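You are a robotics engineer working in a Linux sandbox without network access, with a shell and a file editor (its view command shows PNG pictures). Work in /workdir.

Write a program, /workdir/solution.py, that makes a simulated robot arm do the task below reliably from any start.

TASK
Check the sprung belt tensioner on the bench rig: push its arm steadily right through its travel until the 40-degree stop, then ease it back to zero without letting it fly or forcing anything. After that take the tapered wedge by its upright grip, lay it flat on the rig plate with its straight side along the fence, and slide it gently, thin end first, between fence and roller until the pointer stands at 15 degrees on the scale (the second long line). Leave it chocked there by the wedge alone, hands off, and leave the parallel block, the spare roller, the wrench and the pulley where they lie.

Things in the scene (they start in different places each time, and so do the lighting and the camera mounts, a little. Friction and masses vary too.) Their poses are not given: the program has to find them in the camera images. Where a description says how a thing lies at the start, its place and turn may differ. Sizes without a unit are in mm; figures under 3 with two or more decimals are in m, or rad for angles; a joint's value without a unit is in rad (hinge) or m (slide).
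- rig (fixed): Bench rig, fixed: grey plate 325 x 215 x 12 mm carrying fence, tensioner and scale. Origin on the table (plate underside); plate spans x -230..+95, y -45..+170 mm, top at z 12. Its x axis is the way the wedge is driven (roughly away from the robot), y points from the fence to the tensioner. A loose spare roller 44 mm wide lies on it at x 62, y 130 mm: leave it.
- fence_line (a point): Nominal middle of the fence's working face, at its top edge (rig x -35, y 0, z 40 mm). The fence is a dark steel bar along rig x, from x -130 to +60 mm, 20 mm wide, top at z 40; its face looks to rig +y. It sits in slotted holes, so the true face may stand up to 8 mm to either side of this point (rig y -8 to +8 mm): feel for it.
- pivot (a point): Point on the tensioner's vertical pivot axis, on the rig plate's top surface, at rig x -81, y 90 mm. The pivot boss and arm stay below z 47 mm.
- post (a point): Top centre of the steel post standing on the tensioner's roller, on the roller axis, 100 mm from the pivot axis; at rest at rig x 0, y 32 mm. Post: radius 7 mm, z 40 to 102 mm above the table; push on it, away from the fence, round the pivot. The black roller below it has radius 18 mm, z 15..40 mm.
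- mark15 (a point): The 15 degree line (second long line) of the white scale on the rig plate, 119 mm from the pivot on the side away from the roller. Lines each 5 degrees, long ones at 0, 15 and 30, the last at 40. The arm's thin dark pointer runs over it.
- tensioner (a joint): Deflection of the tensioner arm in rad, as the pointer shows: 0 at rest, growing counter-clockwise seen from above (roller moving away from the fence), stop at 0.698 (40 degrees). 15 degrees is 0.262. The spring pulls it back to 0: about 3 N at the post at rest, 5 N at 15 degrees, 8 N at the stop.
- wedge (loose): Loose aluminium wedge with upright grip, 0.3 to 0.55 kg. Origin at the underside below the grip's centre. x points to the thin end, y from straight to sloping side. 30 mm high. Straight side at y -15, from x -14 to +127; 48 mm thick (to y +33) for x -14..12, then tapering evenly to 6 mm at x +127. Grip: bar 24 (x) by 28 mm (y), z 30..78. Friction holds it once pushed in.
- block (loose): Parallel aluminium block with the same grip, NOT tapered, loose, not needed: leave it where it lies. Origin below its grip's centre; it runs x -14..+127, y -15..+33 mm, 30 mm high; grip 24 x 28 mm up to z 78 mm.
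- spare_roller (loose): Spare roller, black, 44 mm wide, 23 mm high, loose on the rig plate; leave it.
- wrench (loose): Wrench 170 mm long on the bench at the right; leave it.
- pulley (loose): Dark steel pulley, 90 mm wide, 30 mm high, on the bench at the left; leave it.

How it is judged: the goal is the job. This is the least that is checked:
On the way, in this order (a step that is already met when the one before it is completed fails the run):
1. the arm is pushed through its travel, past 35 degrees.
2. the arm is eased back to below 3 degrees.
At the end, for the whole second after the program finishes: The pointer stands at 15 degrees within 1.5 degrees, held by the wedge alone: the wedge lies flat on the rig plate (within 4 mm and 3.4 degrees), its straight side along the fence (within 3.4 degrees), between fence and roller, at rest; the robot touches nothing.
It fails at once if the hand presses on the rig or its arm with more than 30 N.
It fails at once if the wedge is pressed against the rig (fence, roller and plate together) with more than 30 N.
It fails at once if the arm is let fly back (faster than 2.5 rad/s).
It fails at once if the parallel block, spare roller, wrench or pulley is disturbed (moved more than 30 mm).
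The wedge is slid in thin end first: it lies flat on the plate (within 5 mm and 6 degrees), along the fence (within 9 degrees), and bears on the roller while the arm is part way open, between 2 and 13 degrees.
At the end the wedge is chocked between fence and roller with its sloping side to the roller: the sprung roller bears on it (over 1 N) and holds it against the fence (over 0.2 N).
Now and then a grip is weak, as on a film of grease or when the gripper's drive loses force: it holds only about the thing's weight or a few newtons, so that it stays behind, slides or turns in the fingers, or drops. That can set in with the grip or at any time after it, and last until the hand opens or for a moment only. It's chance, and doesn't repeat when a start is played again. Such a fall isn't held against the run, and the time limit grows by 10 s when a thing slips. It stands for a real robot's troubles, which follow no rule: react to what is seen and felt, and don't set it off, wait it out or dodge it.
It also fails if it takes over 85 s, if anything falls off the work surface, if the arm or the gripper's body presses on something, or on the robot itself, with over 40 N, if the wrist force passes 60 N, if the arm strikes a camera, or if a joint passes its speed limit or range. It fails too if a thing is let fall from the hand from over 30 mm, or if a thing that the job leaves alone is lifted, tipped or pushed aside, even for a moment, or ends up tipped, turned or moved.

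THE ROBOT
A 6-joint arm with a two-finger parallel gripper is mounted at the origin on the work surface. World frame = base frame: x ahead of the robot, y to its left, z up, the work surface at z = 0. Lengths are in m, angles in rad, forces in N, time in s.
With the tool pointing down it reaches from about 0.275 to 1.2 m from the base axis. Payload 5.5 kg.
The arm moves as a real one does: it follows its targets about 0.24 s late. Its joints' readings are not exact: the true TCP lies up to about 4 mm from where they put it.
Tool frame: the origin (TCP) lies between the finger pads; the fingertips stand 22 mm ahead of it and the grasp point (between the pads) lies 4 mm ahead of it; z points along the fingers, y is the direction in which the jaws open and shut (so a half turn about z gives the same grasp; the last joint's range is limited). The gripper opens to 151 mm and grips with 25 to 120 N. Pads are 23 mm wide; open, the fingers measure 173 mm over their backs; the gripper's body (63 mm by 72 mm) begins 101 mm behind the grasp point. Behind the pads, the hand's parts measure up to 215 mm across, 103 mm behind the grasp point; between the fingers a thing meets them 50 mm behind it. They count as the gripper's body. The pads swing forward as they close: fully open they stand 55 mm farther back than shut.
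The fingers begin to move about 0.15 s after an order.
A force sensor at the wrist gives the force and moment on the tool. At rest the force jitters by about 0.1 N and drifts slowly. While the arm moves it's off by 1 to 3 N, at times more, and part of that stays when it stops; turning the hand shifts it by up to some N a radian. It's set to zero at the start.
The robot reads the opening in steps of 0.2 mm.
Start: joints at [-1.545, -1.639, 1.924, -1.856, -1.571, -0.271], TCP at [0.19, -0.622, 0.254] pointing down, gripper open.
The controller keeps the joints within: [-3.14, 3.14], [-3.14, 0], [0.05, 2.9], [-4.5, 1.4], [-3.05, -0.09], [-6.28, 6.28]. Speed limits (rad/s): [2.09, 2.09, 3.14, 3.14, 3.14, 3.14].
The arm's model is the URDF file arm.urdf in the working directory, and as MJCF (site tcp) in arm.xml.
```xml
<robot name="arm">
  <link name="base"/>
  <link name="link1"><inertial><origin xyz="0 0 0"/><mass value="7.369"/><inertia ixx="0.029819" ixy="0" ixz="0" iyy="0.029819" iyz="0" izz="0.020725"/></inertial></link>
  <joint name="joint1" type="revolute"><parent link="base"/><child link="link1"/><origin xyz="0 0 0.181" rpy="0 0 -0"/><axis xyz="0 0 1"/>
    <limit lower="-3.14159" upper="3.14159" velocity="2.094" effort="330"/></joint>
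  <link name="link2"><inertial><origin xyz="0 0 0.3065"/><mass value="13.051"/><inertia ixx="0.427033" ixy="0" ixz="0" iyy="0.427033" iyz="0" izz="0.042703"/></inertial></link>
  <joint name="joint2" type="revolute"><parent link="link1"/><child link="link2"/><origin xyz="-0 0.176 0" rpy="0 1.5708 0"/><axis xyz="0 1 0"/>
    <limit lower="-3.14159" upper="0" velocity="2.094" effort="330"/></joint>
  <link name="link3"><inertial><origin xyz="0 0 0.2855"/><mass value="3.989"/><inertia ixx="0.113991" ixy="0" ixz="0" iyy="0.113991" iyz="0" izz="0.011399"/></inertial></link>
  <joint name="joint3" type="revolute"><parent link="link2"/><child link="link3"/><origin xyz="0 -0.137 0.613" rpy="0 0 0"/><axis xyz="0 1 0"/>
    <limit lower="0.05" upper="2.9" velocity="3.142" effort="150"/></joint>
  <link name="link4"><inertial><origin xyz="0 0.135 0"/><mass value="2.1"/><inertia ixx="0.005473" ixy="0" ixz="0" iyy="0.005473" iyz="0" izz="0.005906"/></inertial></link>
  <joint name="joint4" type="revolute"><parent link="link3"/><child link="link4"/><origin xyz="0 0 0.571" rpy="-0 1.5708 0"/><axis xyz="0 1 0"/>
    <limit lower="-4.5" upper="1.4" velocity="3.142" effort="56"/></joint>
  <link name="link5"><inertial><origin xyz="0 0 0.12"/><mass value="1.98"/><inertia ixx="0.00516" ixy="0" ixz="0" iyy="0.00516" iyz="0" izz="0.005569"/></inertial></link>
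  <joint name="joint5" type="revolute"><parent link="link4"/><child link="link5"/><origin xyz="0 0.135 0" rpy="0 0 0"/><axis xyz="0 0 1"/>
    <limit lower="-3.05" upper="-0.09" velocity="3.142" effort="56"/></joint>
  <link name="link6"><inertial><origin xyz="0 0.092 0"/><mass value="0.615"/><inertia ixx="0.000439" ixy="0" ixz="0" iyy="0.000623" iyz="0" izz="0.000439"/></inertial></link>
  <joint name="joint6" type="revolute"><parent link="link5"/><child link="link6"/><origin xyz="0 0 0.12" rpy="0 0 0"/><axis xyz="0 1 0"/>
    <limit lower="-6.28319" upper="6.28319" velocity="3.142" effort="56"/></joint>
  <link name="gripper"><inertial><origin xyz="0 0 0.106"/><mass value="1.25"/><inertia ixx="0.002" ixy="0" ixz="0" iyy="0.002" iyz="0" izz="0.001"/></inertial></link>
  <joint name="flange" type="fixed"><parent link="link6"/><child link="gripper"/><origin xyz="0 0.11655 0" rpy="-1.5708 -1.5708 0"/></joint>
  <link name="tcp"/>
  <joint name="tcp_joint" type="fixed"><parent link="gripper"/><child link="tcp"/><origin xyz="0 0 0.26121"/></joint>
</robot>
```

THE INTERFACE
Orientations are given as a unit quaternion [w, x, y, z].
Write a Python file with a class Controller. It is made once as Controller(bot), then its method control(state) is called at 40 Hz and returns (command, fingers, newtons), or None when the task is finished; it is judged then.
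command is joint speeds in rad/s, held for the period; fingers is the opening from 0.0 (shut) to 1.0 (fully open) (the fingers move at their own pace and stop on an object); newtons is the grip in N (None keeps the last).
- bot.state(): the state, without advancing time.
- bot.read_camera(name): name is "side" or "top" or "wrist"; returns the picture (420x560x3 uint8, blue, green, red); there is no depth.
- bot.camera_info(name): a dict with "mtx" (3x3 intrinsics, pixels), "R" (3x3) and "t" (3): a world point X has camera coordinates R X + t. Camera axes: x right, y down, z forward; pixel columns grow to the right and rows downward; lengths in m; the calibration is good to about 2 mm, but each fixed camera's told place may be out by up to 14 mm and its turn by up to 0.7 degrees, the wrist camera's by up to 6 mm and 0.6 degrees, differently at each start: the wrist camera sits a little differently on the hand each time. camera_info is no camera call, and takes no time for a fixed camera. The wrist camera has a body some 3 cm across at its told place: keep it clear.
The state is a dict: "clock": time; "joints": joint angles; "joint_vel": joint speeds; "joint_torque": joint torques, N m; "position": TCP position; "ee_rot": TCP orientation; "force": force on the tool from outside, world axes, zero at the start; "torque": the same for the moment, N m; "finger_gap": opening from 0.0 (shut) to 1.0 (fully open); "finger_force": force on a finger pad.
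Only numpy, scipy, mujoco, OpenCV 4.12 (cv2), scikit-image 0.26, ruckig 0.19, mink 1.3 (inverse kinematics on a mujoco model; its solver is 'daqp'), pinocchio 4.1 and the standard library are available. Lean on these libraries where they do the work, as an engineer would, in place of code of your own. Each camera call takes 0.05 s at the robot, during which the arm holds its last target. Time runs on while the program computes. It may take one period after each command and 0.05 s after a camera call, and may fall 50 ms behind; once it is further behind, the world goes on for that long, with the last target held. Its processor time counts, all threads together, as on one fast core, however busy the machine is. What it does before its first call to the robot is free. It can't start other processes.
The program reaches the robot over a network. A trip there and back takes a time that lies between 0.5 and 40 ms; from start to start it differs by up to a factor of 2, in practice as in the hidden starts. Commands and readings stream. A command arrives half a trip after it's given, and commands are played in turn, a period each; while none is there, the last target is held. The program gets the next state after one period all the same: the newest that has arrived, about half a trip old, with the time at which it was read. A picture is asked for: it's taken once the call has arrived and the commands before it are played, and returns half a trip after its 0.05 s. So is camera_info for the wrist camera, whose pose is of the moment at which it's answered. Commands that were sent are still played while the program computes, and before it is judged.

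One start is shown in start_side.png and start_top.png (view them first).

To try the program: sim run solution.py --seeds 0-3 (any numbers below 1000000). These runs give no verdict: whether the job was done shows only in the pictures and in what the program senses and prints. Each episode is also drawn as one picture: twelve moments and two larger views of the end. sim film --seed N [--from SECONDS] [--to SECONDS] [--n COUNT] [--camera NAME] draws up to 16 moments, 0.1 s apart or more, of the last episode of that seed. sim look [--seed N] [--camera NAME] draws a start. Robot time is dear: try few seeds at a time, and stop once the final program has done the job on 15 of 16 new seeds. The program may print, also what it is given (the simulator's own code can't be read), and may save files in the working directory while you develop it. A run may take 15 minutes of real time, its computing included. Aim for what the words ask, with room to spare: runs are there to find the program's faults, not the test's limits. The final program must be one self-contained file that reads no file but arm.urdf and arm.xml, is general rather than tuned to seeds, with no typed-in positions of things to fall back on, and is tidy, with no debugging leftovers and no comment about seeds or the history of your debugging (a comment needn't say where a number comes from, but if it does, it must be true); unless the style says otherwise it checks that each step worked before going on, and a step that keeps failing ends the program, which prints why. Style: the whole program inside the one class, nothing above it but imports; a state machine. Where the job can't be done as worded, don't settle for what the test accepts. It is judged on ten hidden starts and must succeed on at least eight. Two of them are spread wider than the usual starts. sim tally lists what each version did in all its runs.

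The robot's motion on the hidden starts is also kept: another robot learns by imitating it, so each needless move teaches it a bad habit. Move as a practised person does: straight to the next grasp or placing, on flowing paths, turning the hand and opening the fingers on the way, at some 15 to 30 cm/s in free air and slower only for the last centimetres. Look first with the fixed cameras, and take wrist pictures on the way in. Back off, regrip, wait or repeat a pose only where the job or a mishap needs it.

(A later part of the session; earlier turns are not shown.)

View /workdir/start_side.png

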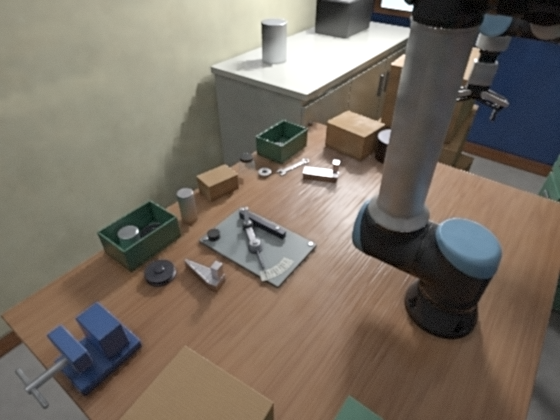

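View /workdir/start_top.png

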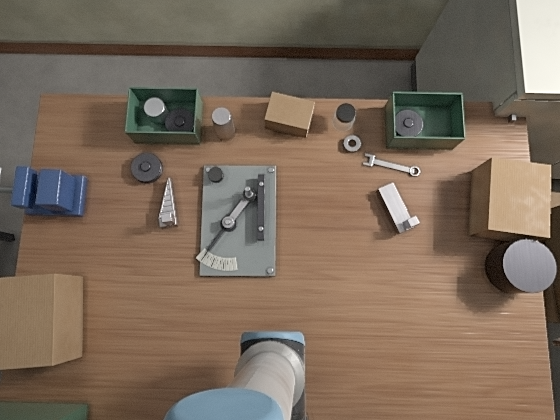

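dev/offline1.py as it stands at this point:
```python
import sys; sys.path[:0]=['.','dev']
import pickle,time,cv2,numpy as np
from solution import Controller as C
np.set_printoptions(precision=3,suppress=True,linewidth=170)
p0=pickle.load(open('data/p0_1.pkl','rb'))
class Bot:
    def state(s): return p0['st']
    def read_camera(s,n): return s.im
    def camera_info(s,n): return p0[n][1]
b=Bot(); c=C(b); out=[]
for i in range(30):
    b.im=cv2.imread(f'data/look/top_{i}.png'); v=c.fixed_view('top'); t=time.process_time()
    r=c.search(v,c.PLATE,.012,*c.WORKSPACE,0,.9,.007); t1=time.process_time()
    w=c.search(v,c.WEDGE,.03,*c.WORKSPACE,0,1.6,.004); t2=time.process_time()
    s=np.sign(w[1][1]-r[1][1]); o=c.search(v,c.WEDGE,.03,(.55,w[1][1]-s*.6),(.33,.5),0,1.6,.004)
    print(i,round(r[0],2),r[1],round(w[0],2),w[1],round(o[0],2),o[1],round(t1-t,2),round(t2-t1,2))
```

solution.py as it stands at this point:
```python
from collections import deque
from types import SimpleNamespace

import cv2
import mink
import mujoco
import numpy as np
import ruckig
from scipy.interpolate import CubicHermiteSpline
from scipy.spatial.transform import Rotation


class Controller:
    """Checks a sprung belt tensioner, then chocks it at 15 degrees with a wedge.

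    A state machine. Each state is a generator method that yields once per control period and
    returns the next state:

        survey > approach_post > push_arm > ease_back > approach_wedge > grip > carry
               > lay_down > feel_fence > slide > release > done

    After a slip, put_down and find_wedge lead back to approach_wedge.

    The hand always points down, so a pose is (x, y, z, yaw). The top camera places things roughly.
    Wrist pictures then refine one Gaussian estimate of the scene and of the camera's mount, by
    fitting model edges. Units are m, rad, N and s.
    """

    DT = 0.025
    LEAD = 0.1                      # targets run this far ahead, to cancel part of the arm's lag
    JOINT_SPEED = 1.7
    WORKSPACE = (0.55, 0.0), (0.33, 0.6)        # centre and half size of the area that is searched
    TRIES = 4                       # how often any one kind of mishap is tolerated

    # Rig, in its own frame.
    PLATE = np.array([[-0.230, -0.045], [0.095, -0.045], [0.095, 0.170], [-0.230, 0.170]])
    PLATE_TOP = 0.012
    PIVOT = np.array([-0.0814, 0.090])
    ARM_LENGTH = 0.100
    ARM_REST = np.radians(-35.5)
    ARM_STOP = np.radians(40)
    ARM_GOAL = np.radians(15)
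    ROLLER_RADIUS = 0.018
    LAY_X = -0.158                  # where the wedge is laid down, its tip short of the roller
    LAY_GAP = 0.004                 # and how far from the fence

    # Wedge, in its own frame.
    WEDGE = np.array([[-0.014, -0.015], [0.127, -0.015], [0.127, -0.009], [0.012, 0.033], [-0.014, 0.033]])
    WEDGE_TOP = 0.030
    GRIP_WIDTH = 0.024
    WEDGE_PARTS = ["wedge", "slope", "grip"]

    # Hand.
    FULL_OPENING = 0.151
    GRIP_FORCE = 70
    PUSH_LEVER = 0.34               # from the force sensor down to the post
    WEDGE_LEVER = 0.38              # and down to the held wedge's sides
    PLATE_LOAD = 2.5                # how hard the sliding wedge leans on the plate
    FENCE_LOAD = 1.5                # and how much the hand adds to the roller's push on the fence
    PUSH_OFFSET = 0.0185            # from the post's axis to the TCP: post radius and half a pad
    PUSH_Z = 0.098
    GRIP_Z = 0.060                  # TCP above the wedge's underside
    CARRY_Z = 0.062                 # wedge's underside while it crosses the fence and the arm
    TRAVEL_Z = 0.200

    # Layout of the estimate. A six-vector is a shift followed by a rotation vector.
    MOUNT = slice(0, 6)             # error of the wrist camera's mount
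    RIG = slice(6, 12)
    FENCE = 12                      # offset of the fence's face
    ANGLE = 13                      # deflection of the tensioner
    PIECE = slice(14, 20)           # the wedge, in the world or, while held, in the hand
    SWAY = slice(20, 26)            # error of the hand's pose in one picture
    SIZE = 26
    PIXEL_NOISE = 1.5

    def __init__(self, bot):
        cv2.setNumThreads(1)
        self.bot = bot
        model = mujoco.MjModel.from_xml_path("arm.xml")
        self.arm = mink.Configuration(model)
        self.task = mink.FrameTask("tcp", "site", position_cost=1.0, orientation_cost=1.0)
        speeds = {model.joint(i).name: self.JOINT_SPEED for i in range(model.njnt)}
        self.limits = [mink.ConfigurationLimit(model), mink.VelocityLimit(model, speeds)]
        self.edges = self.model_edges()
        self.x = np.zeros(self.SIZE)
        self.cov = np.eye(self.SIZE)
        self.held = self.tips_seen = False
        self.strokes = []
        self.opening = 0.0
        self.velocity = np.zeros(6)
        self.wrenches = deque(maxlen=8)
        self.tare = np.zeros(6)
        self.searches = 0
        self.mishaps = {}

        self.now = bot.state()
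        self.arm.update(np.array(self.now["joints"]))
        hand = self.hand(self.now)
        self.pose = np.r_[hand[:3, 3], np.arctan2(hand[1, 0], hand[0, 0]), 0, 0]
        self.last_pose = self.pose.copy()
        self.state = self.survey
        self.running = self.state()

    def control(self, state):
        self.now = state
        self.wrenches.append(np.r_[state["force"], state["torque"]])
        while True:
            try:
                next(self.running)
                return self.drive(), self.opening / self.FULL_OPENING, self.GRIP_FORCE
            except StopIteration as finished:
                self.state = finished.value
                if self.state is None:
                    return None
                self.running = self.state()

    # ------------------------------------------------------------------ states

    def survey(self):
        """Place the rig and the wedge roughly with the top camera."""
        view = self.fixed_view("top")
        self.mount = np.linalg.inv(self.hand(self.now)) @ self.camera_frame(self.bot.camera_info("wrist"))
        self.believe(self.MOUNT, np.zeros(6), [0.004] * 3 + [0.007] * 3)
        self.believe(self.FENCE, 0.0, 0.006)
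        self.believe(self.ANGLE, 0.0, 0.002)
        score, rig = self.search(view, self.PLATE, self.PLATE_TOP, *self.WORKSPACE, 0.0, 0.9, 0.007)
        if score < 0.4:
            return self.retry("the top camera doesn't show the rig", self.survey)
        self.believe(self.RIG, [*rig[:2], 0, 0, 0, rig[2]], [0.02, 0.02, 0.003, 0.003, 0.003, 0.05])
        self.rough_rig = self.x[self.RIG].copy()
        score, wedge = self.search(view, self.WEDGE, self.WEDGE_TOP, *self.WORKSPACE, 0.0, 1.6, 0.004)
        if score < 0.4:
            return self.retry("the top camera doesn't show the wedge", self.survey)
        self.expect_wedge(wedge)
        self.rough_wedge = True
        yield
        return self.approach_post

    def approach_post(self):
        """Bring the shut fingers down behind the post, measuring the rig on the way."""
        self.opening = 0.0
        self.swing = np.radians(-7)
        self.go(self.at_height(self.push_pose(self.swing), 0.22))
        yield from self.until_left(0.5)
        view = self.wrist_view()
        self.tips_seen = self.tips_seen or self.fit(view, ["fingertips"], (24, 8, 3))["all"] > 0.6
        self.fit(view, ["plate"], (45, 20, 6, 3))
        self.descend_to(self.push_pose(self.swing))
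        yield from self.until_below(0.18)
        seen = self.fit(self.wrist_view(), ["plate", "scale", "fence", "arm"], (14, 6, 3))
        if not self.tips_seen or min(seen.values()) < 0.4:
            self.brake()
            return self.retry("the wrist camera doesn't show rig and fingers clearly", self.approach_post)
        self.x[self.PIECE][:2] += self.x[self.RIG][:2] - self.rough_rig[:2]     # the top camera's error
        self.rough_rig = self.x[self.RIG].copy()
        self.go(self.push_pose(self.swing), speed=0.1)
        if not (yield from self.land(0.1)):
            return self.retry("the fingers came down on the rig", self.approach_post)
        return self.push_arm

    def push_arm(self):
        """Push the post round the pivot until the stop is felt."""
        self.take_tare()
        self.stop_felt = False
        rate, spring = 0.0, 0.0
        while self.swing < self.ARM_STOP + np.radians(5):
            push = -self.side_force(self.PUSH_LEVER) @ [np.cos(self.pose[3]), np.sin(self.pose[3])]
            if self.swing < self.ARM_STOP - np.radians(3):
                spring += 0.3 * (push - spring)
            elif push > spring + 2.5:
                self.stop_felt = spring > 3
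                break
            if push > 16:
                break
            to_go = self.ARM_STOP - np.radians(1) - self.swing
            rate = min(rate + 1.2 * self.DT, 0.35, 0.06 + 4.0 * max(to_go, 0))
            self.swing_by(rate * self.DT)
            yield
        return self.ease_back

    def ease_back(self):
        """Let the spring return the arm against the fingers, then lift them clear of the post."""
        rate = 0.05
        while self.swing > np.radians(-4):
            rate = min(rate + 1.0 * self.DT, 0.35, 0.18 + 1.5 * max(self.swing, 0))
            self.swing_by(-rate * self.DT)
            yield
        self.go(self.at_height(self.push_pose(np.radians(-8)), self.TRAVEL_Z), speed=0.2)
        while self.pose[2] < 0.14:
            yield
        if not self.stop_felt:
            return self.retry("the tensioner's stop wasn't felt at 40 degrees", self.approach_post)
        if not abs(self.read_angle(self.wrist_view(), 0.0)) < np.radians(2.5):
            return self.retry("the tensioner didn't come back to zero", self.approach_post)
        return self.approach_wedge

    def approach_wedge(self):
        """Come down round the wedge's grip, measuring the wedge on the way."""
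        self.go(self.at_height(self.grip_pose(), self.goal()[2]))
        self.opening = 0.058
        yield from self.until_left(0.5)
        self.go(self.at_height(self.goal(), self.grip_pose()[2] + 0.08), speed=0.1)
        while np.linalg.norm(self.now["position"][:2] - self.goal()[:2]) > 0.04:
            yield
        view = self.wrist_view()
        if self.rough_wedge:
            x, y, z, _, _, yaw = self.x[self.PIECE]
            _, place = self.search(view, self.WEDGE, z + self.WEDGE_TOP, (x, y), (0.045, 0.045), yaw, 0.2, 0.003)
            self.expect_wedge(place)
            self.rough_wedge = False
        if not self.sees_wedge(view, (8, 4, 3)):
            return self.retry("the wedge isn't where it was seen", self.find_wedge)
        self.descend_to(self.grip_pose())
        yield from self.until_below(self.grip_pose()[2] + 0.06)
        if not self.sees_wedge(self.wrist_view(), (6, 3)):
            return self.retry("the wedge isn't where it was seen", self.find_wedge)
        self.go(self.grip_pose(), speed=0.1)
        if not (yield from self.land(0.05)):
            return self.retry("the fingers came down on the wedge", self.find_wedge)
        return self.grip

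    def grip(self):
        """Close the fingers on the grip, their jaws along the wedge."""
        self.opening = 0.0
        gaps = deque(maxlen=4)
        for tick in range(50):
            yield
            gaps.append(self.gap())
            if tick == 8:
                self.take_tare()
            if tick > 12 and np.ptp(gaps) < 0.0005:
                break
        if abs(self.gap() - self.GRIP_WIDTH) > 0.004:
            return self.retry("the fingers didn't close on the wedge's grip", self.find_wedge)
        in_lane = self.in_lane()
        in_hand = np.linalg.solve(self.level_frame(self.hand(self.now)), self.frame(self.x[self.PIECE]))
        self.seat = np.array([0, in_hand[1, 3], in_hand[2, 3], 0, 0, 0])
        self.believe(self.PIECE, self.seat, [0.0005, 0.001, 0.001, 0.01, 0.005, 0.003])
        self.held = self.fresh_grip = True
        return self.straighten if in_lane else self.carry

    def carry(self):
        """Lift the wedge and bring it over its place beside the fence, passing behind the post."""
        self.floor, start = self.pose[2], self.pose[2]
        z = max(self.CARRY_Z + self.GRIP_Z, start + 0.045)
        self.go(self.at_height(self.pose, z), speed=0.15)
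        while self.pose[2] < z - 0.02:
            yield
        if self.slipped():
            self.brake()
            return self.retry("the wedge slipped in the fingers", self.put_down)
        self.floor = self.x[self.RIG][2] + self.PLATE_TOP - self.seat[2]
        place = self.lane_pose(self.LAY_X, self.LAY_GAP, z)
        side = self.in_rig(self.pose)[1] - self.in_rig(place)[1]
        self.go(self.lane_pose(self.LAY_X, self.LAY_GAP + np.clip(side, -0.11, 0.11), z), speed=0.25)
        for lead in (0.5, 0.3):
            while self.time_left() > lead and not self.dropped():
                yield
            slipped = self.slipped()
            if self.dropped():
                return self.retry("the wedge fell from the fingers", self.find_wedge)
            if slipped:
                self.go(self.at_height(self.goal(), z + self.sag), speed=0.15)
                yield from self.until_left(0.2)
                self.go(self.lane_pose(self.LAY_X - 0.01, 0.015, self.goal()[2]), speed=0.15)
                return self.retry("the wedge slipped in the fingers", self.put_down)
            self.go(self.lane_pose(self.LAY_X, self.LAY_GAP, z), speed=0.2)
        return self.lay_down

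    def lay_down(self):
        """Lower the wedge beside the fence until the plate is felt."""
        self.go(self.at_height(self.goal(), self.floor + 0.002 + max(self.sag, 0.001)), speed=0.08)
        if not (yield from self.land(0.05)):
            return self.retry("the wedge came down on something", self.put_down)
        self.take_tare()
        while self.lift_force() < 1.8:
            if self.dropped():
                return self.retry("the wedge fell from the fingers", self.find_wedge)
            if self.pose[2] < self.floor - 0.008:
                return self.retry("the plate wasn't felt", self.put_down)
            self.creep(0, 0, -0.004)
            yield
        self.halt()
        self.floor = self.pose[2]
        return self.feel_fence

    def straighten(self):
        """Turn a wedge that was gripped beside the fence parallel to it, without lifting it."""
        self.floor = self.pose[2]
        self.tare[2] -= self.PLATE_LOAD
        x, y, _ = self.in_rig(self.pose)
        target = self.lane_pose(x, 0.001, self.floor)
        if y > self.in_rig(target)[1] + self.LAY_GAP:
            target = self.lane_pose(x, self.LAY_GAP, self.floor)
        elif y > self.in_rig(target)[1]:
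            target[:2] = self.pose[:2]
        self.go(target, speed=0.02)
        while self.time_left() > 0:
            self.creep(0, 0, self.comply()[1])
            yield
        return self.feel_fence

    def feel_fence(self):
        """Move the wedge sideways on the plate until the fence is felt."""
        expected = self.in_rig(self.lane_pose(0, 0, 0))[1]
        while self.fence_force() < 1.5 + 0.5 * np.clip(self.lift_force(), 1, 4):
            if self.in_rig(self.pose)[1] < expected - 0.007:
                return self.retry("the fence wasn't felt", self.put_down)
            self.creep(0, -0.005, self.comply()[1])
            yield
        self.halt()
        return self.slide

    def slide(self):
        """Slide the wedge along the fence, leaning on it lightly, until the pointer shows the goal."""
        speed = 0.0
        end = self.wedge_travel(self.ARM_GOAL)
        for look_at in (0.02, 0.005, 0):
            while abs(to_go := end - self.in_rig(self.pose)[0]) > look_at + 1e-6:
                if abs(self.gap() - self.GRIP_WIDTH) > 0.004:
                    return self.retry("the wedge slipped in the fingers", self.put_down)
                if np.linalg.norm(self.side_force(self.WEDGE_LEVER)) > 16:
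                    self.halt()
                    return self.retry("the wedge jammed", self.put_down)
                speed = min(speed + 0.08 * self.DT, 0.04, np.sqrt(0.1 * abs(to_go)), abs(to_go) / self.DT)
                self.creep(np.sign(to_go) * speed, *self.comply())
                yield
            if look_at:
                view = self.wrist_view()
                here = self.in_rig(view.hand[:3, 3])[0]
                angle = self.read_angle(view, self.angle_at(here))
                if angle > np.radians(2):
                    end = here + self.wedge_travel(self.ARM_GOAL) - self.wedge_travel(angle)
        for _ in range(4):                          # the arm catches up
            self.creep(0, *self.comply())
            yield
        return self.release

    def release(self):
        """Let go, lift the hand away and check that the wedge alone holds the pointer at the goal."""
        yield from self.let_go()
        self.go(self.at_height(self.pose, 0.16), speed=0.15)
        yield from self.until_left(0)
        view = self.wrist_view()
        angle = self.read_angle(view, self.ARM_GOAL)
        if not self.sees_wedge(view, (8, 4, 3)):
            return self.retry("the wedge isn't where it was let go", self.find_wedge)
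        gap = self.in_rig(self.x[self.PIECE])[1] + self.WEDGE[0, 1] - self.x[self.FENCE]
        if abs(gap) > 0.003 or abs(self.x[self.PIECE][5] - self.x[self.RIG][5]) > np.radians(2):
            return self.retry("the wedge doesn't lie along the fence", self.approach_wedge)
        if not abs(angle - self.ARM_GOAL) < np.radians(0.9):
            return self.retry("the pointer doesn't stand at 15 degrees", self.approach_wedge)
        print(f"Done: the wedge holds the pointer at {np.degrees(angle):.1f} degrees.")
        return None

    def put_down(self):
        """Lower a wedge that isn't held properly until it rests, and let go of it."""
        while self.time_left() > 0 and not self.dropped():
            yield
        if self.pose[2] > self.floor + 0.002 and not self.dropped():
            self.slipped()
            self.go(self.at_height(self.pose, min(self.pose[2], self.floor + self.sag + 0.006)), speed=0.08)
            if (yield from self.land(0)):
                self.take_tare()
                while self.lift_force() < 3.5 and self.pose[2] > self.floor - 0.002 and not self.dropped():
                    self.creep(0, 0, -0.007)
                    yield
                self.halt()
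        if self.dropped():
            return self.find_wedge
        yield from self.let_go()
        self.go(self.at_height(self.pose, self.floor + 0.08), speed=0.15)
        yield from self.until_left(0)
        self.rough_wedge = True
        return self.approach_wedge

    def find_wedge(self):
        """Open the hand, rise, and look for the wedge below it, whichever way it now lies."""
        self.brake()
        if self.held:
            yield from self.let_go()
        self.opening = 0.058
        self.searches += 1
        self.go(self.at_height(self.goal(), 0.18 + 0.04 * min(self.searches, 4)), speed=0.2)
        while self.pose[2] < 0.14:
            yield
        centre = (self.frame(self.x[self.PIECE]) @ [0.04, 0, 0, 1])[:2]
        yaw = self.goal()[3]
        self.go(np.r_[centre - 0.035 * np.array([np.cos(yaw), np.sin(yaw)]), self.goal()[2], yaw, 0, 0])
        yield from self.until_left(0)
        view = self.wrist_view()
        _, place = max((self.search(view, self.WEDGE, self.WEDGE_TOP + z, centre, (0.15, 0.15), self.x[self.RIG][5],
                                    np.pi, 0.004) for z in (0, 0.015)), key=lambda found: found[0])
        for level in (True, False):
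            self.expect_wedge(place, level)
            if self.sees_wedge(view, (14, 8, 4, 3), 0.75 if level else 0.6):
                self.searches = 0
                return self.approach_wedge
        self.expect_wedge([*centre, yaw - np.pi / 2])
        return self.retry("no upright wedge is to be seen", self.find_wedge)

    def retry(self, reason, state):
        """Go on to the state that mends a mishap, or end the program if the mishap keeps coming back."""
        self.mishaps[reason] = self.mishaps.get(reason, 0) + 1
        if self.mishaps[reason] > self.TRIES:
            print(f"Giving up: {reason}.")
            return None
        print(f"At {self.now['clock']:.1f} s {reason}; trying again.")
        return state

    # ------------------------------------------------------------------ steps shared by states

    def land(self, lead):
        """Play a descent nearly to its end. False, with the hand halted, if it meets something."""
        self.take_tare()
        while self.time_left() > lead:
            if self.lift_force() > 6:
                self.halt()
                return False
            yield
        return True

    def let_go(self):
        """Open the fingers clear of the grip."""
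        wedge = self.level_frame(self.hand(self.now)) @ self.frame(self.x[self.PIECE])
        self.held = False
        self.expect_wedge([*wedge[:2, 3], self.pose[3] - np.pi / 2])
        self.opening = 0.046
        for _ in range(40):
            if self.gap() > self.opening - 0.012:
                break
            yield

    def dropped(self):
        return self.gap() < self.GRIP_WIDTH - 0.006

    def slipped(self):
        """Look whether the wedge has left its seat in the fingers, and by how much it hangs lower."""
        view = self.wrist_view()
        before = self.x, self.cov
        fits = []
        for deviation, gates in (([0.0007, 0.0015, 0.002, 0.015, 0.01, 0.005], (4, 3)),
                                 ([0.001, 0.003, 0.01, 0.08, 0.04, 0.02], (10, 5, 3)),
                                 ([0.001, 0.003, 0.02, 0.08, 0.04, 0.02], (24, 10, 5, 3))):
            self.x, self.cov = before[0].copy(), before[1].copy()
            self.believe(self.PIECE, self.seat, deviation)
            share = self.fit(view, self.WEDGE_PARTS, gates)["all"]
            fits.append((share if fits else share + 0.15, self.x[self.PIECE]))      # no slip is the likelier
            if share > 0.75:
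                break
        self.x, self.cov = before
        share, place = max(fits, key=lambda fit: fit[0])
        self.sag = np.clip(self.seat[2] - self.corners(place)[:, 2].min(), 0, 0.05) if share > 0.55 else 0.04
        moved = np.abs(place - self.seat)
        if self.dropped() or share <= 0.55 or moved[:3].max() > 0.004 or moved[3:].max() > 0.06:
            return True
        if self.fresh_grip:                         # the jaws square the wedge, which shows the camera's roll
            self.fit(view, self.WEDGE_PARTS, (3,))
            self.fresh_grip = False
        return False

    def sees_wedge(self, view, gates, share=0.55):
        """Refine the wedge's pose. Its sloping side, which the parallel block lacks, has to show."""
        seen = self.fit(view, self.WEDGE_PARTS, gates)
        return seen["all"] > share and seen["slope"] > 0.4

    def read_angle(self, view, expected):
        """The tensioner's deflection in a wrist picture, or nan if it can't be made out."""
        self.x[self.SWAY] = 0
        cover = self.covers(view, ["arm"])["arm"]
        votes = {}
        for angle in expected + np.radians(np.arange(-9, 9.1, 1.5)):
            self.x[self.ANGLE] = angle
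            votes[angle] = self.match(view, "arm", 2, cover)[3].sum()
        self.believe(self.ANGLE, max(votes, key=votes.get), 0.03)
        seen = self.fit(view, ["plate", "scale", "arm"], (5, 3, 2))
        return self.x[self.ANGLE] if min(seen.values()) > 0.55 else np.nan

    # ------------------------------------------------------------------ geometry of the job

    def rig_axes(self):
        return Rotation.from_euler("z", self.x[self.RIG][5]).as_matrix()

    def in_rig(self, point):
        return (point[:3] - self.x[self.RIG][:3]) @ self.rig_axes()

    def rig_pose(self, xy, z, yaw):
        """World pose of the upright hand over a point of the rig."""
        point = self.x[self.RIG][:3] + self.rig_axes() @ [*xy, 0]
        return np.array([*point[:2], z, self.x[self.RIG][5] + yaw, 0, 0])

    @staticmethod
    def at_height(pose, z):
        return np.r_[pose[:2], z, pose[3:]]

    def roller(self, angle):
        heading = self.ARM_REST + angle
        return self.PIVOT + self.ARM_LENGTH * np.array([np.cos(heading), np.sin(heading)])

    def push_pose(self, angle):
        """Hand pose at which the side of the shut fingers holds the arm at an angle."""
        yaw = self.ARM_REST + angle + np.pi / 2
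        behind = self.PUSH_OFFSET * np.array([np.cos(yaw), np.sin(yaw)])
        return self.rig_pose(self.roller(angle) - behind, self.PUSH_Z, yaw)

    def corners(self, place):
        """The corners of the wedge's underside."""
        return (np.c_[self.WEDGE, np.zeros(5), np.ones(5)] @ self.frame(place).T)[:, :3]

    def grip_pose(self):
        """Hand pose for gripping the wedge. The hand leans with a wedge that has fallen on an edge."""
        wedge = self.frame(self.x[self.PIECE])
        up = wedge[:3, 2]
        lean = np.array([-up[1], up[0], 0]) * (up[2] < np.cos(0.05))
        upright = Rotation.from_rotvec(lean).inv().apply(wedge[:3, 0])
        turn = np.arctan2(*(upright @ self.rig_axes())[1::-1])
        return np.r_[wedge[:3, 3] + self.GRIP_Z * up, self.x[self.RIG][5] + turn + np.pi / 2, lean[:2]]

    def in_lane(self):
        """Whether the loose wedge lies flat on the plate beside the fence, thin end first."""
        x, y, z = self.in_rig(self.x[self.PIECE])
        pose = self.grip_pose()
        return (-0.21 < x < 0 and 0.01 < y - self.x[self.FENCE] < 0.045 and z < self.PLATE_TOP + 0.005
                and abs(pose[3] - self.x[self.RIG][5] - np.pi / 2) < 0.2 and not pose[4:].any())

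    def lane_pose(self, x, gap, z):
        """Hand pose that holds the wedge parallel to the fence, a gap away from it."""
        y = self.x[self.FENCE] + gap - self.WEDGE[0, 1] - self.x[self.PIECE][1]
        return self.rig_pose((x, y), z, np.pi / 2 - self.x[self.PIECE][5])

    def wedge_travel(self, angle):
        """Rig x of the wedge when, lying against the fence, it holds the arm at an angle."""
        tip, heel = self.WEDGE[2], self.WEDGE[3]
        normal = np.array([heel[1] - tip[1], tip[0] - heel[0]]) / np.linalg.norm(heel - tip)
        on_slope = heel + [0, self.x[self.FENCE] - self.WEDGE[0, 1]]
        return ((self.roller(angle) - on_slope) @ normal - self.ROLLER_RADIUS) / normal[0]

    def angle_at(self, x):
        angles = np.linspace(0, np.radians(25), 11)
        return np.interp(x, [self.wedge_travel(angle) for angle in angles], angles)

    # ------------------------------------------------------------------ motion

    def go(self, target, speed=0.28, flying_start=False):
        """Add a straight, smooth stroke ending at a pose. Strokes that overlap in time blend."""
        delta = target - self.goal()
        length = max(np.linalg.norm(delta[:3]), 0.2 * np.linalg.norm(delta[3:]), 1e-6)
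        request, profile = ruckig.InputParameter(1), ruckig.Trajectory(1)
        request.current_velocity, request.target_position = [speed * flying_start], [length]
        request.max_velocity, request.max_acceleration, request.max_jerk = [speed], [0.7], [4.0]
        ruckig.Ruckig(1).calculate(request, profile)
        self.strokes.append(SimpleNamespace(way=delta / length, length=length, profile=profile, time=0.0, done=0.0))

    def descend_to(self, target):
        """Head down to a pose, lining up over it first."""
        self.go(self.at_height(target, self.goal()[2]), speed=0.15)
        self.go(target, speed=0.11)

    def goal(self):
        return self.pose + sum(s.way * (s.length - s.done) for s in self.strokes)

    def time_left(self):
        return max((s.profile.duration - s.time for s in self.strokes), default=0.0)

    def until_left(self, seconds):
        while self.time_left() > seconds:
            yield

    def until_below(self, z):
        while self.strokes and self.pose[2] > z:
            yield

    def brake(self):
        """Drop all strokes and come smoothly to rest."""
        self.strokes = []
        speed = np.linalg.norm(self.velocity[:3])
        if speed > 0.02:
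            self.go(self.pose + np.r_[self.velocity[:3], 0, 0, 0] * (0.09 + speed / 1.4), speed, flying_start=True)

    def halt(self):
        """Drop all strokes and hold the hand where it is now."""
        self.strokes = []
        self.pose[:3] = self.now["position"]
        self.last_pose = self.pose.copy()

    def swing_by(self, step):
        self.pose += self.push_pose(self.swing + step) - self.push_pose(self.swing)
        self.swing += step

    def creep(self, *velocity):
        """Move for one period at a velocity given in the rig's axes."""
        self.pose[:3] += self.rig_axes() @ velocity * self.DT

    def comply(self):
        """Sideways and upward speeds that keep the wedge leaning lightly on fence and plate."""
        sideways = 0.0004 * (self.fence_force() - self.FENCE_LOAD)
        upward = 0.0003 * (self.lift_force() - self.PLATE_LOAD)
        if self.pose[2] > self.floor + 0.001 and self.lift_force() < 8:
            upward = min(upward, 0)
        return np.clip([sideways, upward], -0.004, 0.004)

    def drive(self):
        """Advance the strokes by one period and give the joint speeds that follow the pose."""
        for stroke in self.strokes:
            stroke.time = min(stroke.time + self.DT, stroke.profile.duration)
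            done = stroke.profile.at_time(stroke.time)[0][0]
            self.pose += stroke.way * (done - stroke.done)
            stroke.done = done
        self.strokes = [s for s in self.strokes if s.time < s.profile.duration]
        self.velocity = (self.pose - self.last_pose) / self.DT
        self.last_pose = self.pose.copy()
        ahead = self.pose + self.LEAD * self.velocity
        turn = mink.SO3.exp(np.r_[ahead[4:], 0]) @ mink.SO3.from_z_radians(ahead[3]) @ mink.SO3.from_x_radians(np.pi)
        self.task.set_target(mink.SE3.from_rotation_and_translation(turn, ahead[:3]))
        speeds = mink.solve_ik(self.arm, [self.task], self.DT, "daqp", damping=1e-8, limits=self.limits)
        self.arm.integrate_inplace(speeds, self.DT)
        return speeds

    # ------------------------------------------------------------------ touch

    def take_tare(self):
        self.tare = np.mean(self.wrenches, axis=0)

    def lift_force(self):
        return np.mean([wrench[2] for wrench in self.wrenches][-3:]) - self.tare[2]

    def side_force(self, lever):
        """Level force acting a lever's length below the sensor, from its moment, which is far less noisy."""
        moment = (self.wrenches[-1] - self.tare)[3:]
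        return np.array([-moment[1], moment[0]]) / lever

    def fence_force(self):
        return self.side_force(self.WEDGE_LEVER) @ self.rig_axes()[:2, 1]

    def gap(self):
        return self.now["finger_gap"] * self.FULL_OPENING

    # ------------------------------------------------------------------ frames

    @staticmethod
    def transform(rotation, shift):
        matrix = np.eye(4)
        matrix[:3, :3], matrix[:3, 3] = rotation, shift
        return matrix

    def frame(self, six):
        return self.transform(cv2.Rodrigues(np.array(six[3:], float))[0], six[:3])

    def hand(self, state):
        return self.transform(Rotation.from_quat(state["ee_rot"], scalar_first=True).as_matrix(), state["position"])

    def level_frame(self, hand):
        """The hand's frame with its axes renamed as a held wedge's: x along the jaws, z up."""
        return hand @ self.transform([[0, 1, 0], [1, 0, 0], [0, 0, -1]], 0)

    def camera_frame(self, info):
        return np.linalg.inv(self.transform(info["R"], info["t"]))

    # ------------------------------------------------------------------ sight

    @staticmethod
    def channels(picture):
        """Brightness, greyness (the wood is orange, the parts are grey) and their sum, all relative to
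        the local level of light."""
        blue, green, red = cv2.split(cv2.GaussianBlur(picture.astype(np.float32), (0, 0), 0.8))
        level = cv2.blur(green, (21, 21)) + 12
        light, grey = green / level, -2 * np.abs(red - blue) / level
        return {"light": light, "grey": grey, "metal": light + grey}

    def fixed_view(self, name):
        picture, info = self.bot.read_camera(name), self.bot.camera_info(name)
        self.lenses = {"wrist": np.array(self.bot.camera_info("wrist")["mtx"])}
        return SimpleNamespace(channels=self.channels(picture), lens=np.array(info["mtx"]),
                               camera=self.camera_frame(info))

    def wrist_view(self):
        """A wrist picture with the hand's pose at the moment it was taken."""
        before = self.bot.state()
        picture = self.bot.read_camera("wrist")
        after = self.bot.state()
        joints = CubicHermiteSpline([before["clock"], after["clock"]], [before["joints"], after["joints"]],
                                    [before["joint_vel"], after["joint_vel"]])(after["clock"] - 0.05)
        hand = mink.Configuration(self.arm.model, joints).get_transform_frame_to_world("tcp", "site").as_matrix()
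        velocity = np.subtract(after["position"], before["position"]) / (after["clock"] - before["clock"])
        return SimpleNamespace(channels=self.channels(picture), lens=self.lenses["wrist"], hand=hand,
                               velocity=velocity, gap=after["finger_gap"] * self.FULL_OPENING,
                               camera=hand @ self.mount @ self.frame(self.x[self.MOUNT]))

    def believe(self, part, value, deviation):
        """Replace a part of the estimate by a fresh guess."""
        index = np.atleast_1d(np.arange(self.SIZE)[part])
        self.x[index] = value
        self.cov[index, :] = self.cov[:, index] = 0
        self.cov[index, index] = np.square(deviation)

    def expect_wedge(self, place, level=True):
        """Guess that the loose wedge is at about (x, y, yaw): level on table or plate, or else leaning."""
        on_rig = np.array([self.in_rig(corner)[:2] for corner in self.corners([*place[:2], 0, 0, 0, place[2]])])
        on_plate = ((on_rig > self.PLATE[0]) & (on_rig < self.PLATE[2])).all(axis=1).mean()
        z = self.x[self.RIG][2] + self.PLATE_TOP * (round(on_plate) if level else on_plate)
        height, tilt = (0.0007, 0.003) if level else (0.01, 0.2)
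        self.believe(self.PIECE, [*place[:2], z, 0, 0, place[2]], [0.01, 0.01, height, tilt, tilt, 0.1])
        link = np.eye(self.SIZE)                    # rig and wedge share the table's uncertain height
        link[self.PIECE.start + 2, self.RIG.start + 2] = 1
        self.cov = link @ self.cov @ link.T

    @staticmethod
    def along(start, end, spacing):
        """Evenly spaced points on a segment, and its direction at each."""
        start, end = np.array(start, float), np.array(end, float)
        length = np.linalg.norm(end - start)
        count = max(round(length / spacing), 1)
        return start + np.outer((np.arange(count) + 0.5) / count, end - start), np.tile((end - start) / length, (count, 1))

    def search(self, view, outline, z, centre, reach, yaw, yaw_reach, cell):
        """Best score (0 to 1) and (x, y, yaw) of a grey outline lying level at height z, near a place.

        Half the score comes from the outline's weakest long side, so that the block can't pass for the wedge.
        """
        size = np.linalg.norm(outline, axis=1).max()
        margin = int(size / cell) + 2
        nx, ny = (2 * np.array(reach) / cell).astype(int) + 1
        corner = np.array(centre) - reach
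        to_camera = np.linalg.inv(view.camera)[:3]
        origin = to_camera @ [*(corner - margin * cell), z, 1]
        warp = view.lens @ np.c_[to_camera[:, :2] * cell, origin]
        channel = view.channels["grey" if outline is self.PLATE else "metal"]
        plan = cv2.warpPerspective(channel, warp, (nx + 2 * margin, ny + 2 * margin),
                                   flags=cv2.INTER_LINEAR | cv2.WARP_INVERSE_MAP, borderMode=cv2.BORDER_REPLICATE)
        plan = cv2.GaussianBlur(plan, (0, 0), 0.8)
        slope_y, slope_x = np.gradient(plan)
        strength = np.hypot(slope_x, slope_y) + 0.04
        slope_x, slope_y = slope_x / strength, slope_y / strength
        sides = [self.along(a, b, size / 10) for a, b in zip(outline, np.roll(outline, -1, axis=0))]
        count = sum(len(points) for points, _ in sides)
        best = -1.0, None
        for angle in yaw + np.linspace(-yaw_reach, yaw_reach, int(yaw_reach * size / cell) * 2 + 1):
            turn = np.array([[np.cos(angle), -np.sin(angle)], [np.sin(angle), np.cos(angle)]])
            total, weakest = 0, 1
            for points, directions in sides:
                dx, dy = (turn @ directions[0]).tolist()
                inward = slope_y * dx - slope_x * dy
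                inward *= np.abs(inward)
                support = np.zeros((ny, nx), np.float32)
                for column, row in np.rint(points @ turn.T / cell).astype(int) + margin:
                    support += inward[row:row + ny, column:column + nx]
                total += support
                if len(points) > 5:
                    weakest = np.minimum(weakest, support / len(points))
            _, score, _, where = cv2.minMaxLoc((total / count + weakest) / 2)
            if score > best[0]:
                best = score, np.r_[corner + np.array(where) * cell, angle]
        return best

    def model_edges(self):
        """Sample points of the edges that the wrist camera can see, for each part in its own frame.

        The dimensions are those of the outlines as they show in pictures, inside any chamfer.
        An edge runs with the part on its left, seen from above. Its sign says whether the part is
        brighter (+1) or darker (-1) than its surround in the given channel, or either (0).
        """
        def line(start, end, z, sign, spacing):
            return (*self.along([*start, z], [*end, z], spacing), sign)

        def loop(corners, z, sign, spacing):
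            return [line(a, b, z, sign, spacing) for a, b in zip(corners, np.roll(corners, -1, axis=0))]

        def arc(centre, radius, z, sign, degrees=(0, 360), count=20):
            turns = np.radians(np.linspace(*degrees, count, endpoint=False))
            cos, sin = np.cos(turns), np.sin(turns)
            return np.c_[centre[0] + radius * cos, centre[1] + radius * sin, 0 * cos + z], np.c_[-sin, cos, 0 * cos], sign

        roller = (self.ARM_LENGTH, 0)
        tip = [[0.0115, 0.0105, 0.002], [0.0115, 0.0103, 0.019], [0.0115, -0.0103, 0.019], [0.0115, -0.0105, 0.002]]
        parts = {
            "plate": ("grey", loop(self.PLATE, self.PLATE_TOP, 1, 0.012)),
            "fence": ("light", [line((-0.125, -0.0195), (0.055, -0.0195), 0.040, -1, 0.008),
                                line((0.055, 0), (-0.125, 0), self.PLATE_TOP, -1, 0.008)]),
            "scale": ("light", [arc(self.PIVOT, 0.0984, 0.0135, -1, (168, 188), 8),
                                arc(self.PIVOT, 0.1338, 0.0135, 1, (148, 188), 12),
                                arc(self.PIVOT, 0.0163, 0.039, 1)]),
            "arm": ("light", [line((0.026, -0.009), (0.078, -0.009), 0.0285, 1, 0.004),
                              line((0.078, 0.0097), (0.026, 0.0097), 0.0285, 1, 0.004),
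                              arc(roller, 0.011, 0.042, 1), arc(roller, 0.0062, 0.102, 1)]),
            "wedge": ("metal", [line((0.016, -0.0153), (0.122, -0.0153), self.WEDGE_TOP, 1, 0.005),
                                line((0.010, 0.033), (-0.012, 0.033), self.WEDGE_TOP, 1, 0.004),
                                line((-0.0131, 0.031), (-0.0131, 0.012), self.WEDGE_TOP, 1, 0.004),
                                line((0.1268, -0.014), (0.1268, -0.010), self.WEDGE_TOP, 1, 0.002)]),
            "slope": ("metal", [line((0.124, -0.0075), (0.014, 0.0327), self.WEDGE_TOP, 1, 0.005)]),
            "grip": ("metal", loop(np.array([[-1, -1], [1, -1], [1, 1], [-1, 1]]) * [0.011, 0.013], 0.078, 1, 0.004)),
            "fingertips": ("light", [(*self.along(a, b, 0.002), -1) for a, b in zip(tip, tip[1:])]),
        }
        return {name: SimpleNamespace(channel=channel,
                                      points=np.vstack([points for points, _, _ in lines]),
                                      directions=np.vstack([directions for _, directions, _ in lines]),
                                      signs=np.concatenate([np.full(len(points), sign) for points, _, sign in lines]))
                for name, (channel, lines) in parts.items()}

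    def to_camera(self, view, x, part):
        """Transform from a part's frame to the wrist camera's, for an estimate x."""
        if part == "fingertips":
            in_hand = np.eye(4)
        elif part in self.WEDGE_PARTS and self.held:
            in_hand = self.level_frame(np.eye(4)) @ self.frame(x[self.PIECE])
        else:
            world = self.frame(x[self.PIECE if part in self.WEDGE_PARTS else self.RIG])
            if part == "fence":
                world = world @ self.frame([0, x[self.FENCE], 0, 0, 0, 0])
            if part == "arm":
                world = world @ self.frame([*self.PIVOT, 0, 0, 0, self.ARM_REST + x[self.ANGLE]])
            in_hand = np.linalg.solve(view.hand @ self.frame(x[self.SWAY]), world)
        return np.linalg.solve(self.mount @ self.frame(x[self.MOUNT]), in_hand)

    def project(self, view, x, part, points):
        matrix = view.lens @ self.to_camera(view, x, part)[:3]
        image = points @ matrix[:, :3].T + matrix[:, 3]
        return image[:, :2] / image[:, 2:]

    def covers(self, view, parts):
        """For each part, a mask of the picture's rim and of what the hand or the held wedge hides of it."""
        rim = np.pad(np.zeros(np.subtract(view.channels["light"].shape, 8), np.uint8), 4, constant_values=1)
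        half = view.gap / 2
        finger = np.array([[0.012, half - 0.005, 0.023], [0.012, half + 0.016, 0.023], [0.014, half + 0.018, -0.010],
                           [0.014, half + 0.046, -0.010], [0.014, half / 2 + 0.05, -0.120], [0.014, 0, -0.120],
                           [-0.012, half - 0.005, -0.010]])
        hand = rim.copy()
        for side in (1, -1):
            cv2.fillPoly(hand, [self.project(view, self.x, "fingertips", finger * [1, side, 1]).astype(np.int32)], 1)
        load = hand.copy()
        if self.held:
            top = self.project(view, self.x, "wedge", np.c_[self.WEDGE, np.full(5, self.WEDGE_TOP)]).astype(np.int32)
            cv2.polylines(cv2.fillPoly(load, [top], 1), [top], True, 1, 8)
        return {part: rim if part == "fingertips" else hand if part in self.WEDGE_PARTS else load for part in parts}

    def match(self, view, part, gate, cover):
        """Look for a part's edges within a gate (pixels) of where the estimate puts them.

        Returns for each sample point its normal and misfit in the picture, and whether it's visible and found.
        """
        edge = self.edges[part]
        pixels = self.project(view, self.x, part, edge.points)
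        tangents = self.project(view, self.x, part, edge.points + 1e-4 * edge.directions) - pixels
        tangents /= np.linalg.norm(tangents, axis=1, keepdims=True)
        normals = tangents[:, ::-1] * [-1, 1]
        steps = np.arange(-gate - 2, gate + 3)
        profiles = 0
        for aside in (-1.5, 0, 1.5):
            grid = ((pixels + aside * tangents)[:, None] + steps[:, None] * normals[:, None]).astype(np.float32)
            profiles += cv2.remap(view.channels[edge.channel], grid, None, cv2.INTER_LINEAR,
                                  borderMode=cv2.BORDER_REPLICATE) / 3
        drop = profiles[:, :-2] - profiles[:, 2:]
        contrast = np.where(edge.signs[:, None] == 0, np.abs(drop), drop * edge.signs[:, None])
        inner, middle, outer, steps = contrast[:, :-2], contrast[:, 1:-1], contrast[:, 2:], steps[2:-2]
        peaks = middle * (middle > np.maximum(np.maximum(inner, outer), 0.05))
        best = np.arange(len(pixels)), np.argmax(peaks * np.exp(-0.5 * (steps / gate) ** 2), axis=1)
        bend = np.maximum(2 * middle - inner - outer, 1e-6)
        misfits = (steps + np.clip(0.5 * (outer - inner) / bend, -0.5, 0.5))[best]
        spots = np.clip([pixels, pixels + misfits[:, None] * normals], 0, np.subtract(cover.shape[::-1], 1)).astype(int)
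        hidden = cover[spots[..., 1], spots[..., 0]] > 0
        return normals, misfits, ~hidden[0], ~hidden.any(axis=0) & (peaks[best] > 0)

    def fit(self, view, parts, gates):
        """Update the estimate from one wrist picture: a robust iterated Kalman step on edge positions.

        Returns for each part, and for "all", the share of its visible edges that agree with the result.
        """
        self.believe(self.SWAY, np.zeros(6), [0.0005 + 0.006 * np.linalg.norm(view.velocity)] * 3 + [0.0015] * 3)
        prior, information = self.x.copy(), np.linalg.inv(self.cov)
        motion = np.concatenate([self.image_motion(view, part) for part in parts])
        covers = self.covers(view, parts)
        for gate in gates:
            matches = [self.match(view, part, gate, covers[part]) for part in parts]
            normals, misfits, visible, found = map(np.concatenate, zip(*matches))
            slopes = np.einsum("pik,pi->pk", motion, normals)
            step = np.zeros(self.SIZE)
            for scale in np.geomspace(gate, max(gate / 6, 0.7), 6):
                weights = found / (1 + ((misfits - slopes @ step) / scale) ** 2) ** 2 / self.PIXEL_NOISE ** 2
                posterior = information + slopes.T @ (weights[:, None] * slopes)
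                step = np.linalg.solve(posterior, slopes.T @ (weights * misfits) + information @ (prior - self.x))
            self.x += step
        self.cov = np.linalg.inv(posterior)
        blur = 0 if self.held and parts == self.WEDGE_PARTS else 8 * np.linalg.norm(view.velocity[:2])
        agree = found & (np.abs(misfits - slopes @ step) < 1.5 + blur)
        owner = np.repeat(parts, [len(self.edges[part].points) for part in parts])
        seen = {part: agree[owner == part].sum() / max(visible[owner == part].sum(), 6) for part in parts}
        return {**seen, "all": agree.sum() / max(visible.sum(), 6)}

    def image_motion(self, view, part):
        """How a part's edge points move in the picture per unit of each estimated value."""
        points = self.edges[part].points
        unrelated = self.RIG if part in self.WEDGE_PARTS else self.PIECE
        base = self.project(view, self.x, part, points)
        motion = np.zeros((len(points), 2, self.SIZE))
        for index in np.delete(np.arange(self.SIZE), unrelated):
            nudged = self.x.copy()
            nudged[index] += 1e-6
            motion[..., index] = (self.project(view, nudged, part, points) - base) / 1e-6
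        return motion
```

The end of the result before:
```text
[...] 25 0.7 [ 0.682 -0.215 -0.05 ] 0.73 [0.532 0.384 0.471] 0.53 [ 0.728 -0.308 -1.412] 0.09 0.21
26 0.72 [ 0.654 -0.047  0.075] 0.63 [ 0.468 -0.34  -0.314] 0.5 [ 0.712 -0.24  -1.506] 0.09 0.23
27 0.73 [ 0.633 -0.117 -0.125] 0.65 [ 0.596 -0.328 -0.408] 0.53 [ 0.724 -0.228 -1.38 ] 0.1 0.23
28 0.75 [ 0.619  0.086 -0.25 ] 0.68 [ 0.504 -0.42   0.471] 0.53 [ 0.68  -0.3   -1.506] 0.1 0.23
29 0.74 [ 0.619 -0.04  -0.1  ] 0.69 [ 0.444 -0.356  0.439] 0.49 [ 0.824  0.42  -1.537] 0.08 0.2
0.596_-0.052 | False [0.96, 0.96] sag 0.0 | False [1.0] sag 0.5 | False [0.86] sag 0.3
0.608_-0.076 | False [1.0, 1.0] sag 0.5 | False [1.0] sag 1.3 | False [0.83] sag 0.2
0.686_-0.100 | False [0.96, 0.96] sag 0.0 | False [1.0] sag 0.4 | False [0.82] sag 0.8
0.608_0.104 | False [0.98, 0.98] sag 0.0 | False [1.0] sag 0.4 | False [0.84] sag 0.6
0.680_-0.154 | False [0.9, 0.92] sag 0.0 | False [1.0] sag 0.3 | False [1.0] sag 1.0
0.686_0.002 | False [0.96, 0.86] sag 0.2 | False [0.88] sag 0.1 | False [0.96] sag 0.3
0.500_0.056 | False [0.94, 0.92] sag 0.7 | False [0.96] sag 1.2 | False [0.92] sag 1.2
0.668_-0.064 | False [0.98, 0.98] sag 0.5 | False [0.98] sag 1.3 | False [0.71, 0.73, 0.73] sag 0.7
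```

```bash
cd /workdir; python3 - <<'E'
s=open('solution.py').read()
i=s.index('    def search(self'); j=s.index('    def model_edges')
s=s[:i]+'''    def search(self, view, outline, z, centre, reach, yaw, yaw_reach, cell):
        """Best score (0 to 1) and (x, y, yaw) of a grey outline lying level at height z, near a place.

        The weakest long side and the filling count heavily, so that block and wrench can't pass for the wedge.
        """
        size = np.linalg.norm(outline, axis=1).max()
        margin = int(size / cell) + 2
        nx, ny = (2 * np.array(reach) / cell).astype(int) + 1
        corner = np.array(centre) - reach
        to_camera = np.linalg.inv(view.camera)[:3]
        warp = view.lens @ np.c_[to_camera[:, :2] * cell, to_camera @ [*(corner - margin * cell), z, 1]]
        grey, metal = (cv2.warpPerspective(view.channels[name], warp, (nx + 2 * margin, ny + 2 * margin),
                                           flags=cv2.INTER_LINEAR | cv2.WARP_INVERSE_MAP,
                                           borderMode=cv2.BORDER_REPLICATE) for name in ("grey", "metal"))
        slope_y, slope_x = np.gradient(cv2.GaussianBlur(grey if outline is self.PLATE else metal, (0, 0), 0.8))
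        strength = np.hypot(slope_x, slope_y) + 0.04
        slope_x, slope_y = slope_x / strength, slope_y / strength
        solid = np.clip(1.6 + 2 * grey, 0, 1)
        sides = [self.along(a, b, size / 10) for a, b in zip(outline, np.roll(outline, -1, axis=0))]
        rim = np.vstack([points for points, _ in sides])
        filling = 0.7 * rim[::2] + 0.3 * outline.mean(axis=0)

        def mean_at(image, points):
            cells = np.rint(points / cell).astype(int) + margin
            return sum(image[row:row + ny, column:column + nx] for column, row in cells) / len(points)

        best = -1.0, None
        for angle in yaw + np.linspace(-yaw_reach, yaw_reach, int(yaw_reach * size / cell) * 2 + 1):
            turn = np.array([[np.cos(angle), -np.sin(angle)], [np.sin(angle), np.cos(angle)]])
            overall, weakest = 0, 1
            for points, directions in sides:
                dx, dy = (turn @ directions[0]).tolist()
                inward = slope_y * dx - slope_x * dy
                support = mean_at(inward * np.abs(inward), points @ turn.T)
                overall += support * (len(points) / len(rim))
                if len(points) > 5:
                    weakest = np.minimum(weakest, support)
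            _, score, _, where = cv2.minMaxLoc((overall + weakest) / 2 * mean_at(solid, filling @ turn.T))
            if score > best[0]:
                best = score, np.r_[corner + np.array(where) * cell, angle]
        return best

'''+s[j:]
open('solution.py','w').write(s)
E
python3 dev/offline1.py
```

```text
0 0.74 [ 0.577 -0.068 -0.25 ] 0.76 [ 0.476  0.396 -0.251] 0.37 [0.82  0.236 0.188] 0.14 0.35
1 0.73 [0.64  0.072 0.25 ] 0.65 [ 0.548 -0.416 -0.22 ] 0.43 [ 0.78   0.4   -1.286] 0.12 0.28
2 0.74 [ 0.598 -0.019 -0.225] 0.75 [ 0.6    0.32  -0.188] 0.41 [ 0.78  -0.404 -1.318] 0.12 0.35
3 0.69 [ 0.661 -0.131  0.025] 0.73 [ 0.552  0.412 -0.251] 0.47 [0.84  0.204 1.569] 0.14 0.35
4 0.71 [ 0.633 -0.033 -0.35 ] 0.6 [ 0.512 -0.364 -0.094] 0.44 [ 0.852  0.384 -1.569] 0.14 0.35
5 0.72 [ 0.626 -0.075 -0.125] 0.72 [ 0.584  0.268 -0.376] 0.47 [ 0.8   -0.328 -1.38 ] 0.14 0.34
6 0.72 [ 0.598 -0.047 -0.075] 0.75 [0.5   0.288 0.345] 0.46 [ 0.7   -0.42   1.506] 0.14 0.35
7 0.7 [ 0.626  0.079 -0.25 ] 0.64 [ 0.388 -0.46  -0.533] 0.43 [0.88  0.372 0.157] 0.14 0.36
8 0.7 [ 0.689 -0.089  0.1  ] 0.75 [ 0.468  0.264 -0.565] 0.47 [ 0.236 -0.7   -1.443] 0.14 0.34
9 0.73 [ 0.661 -0.075  0.15 ] 0.75 [ 0.58   0.284 -0.596] 0.47 [ 0.796 -0.416 -1.224] 0.18 0.48
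10 0.73 [ 0.703 -0.159 -0.225] 0.67 [ 0.48  -0.292 -0.251] 0.43 [ 0.868  0.44  -1.569] 0.17 0.45
11 0.75 [ 0.521  0.03  -0.25 ] 0.69 [ 0.508 -0.468  0.063] 0.47 [0.804 0.216 1.6  ] 0.17 0.41
12 0.74 [ 0.689 -0.012 -0.2  ] 0.71 [ 0.456 -0.24   0.22 ] 0.45 [ 0.804  0.404 -1.286] 0.17 0.4
13 0.71 [ 0.703  0.002 -0.125] 0.69 [ 0.46  -0.328  0.502] 0.43 [0.82  0.316 1.6  ] 0.09 0.29
14 0.72 [ 0.668 -0.061  0.15 ] 0.65 [ 0.56  -0.376 -0.345] 0.47 [0.844 0.244 1.6  ] 0.13 0.38
15 0.72 [ 0.605 -0.005 -0.25 ] 0.62 [ 0.644 -0.304  0.565] 0.46 [0.832 0.216 1.6  ] 0.1 0.37
16 0.76 [ 0.584 -0.026 -0.2  ] 0.68 [ 0.348 -0.36   0.063] 0.49 [0.824 0.196 1.537] 0.13 0.31
17 0.66 [ 0.612 -0.18  -0.125] 0.63 [ 0.54  -0.32   0.376] 0.37 [ 0.844  0.416 -1.506] 0.11 0.32
18 0.73 [ 0.605  0.051 -0.25 ] 0.63 [ 0.544 -0.368  0.22 ] 0.46 [ 0.832  0.36  -1.38 ] 0.15 0.32
19 0.73 [ 0.64   0.023 -0.25 ] 0.71 [ 0.496 -0.224  0.031] 0.43 [ 0.824  0.444 -1.569] 0.13 0.4
20 0.71 [0.647 0.009 0.025] 0.73 [ 0.58   0.38  -0.188] 0.48 [ 0.276 -0.7   -1.506] 0.12 0.38
21 0.72 [ 0.626 -0.152 -0.025] 0.64 [ 0.504 -0.268  0.157] 0.43 [ 0.816  0.46  -1.506] 0.14 0.36
22 0.68 [ 0.675 -0.089  0.025] 0.68 [ 0.448 -0.292 -0.314] 0.47 [ 0.832  0.34  -1.38 ] 0.13 0.41
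23 0.73 [ 0.724 -0.096 -0.225] 0.66 [ 0.64  -0.256 -0.251] 0.43 [ 0.86   0.42  -1.569] 0.12 0.27
24 0.74 [ 0.626 -0.124 -0.025] 0.78 [0.568 0.284 0.157] 0.37 [ 0.728 -0.292 -1.6  ] 0.16 0.41
25 0.7 [ 0.682 -0.215 -0.05 ] 0.73 [0.532 0.384 0.471] 0.47 [ 0.82  -0.42  -1.286] 0.12 0.29
26 0.72 [ 0.654 -0.047  0.075] 0.63 [ 0.468 -0.34  -0.314] 0.44 [ 0.816  0.356 -1.349] 0.12 0.3
27 0.73 [ 0.633 -0.117 -0.125] 0.65 [ 0.596 -0.328 -0.408] 0.45 [ 0.856  0.408 -1.506] 0.12 0.3
28 0.75 [ 0.619  0.086 -0.25 ] 0.68 [ 0.504 -0.42   0.471] 0.48 [ 0.792  0.376 -1.349] 0.14 0.39
29 0.74 [ 0.619 -0.04  -0.1  ] 0.69 [ 0.444 -0.356  0.439] 0.49 [ 0.824  0.42  -1.537] 0.15 0.35
```

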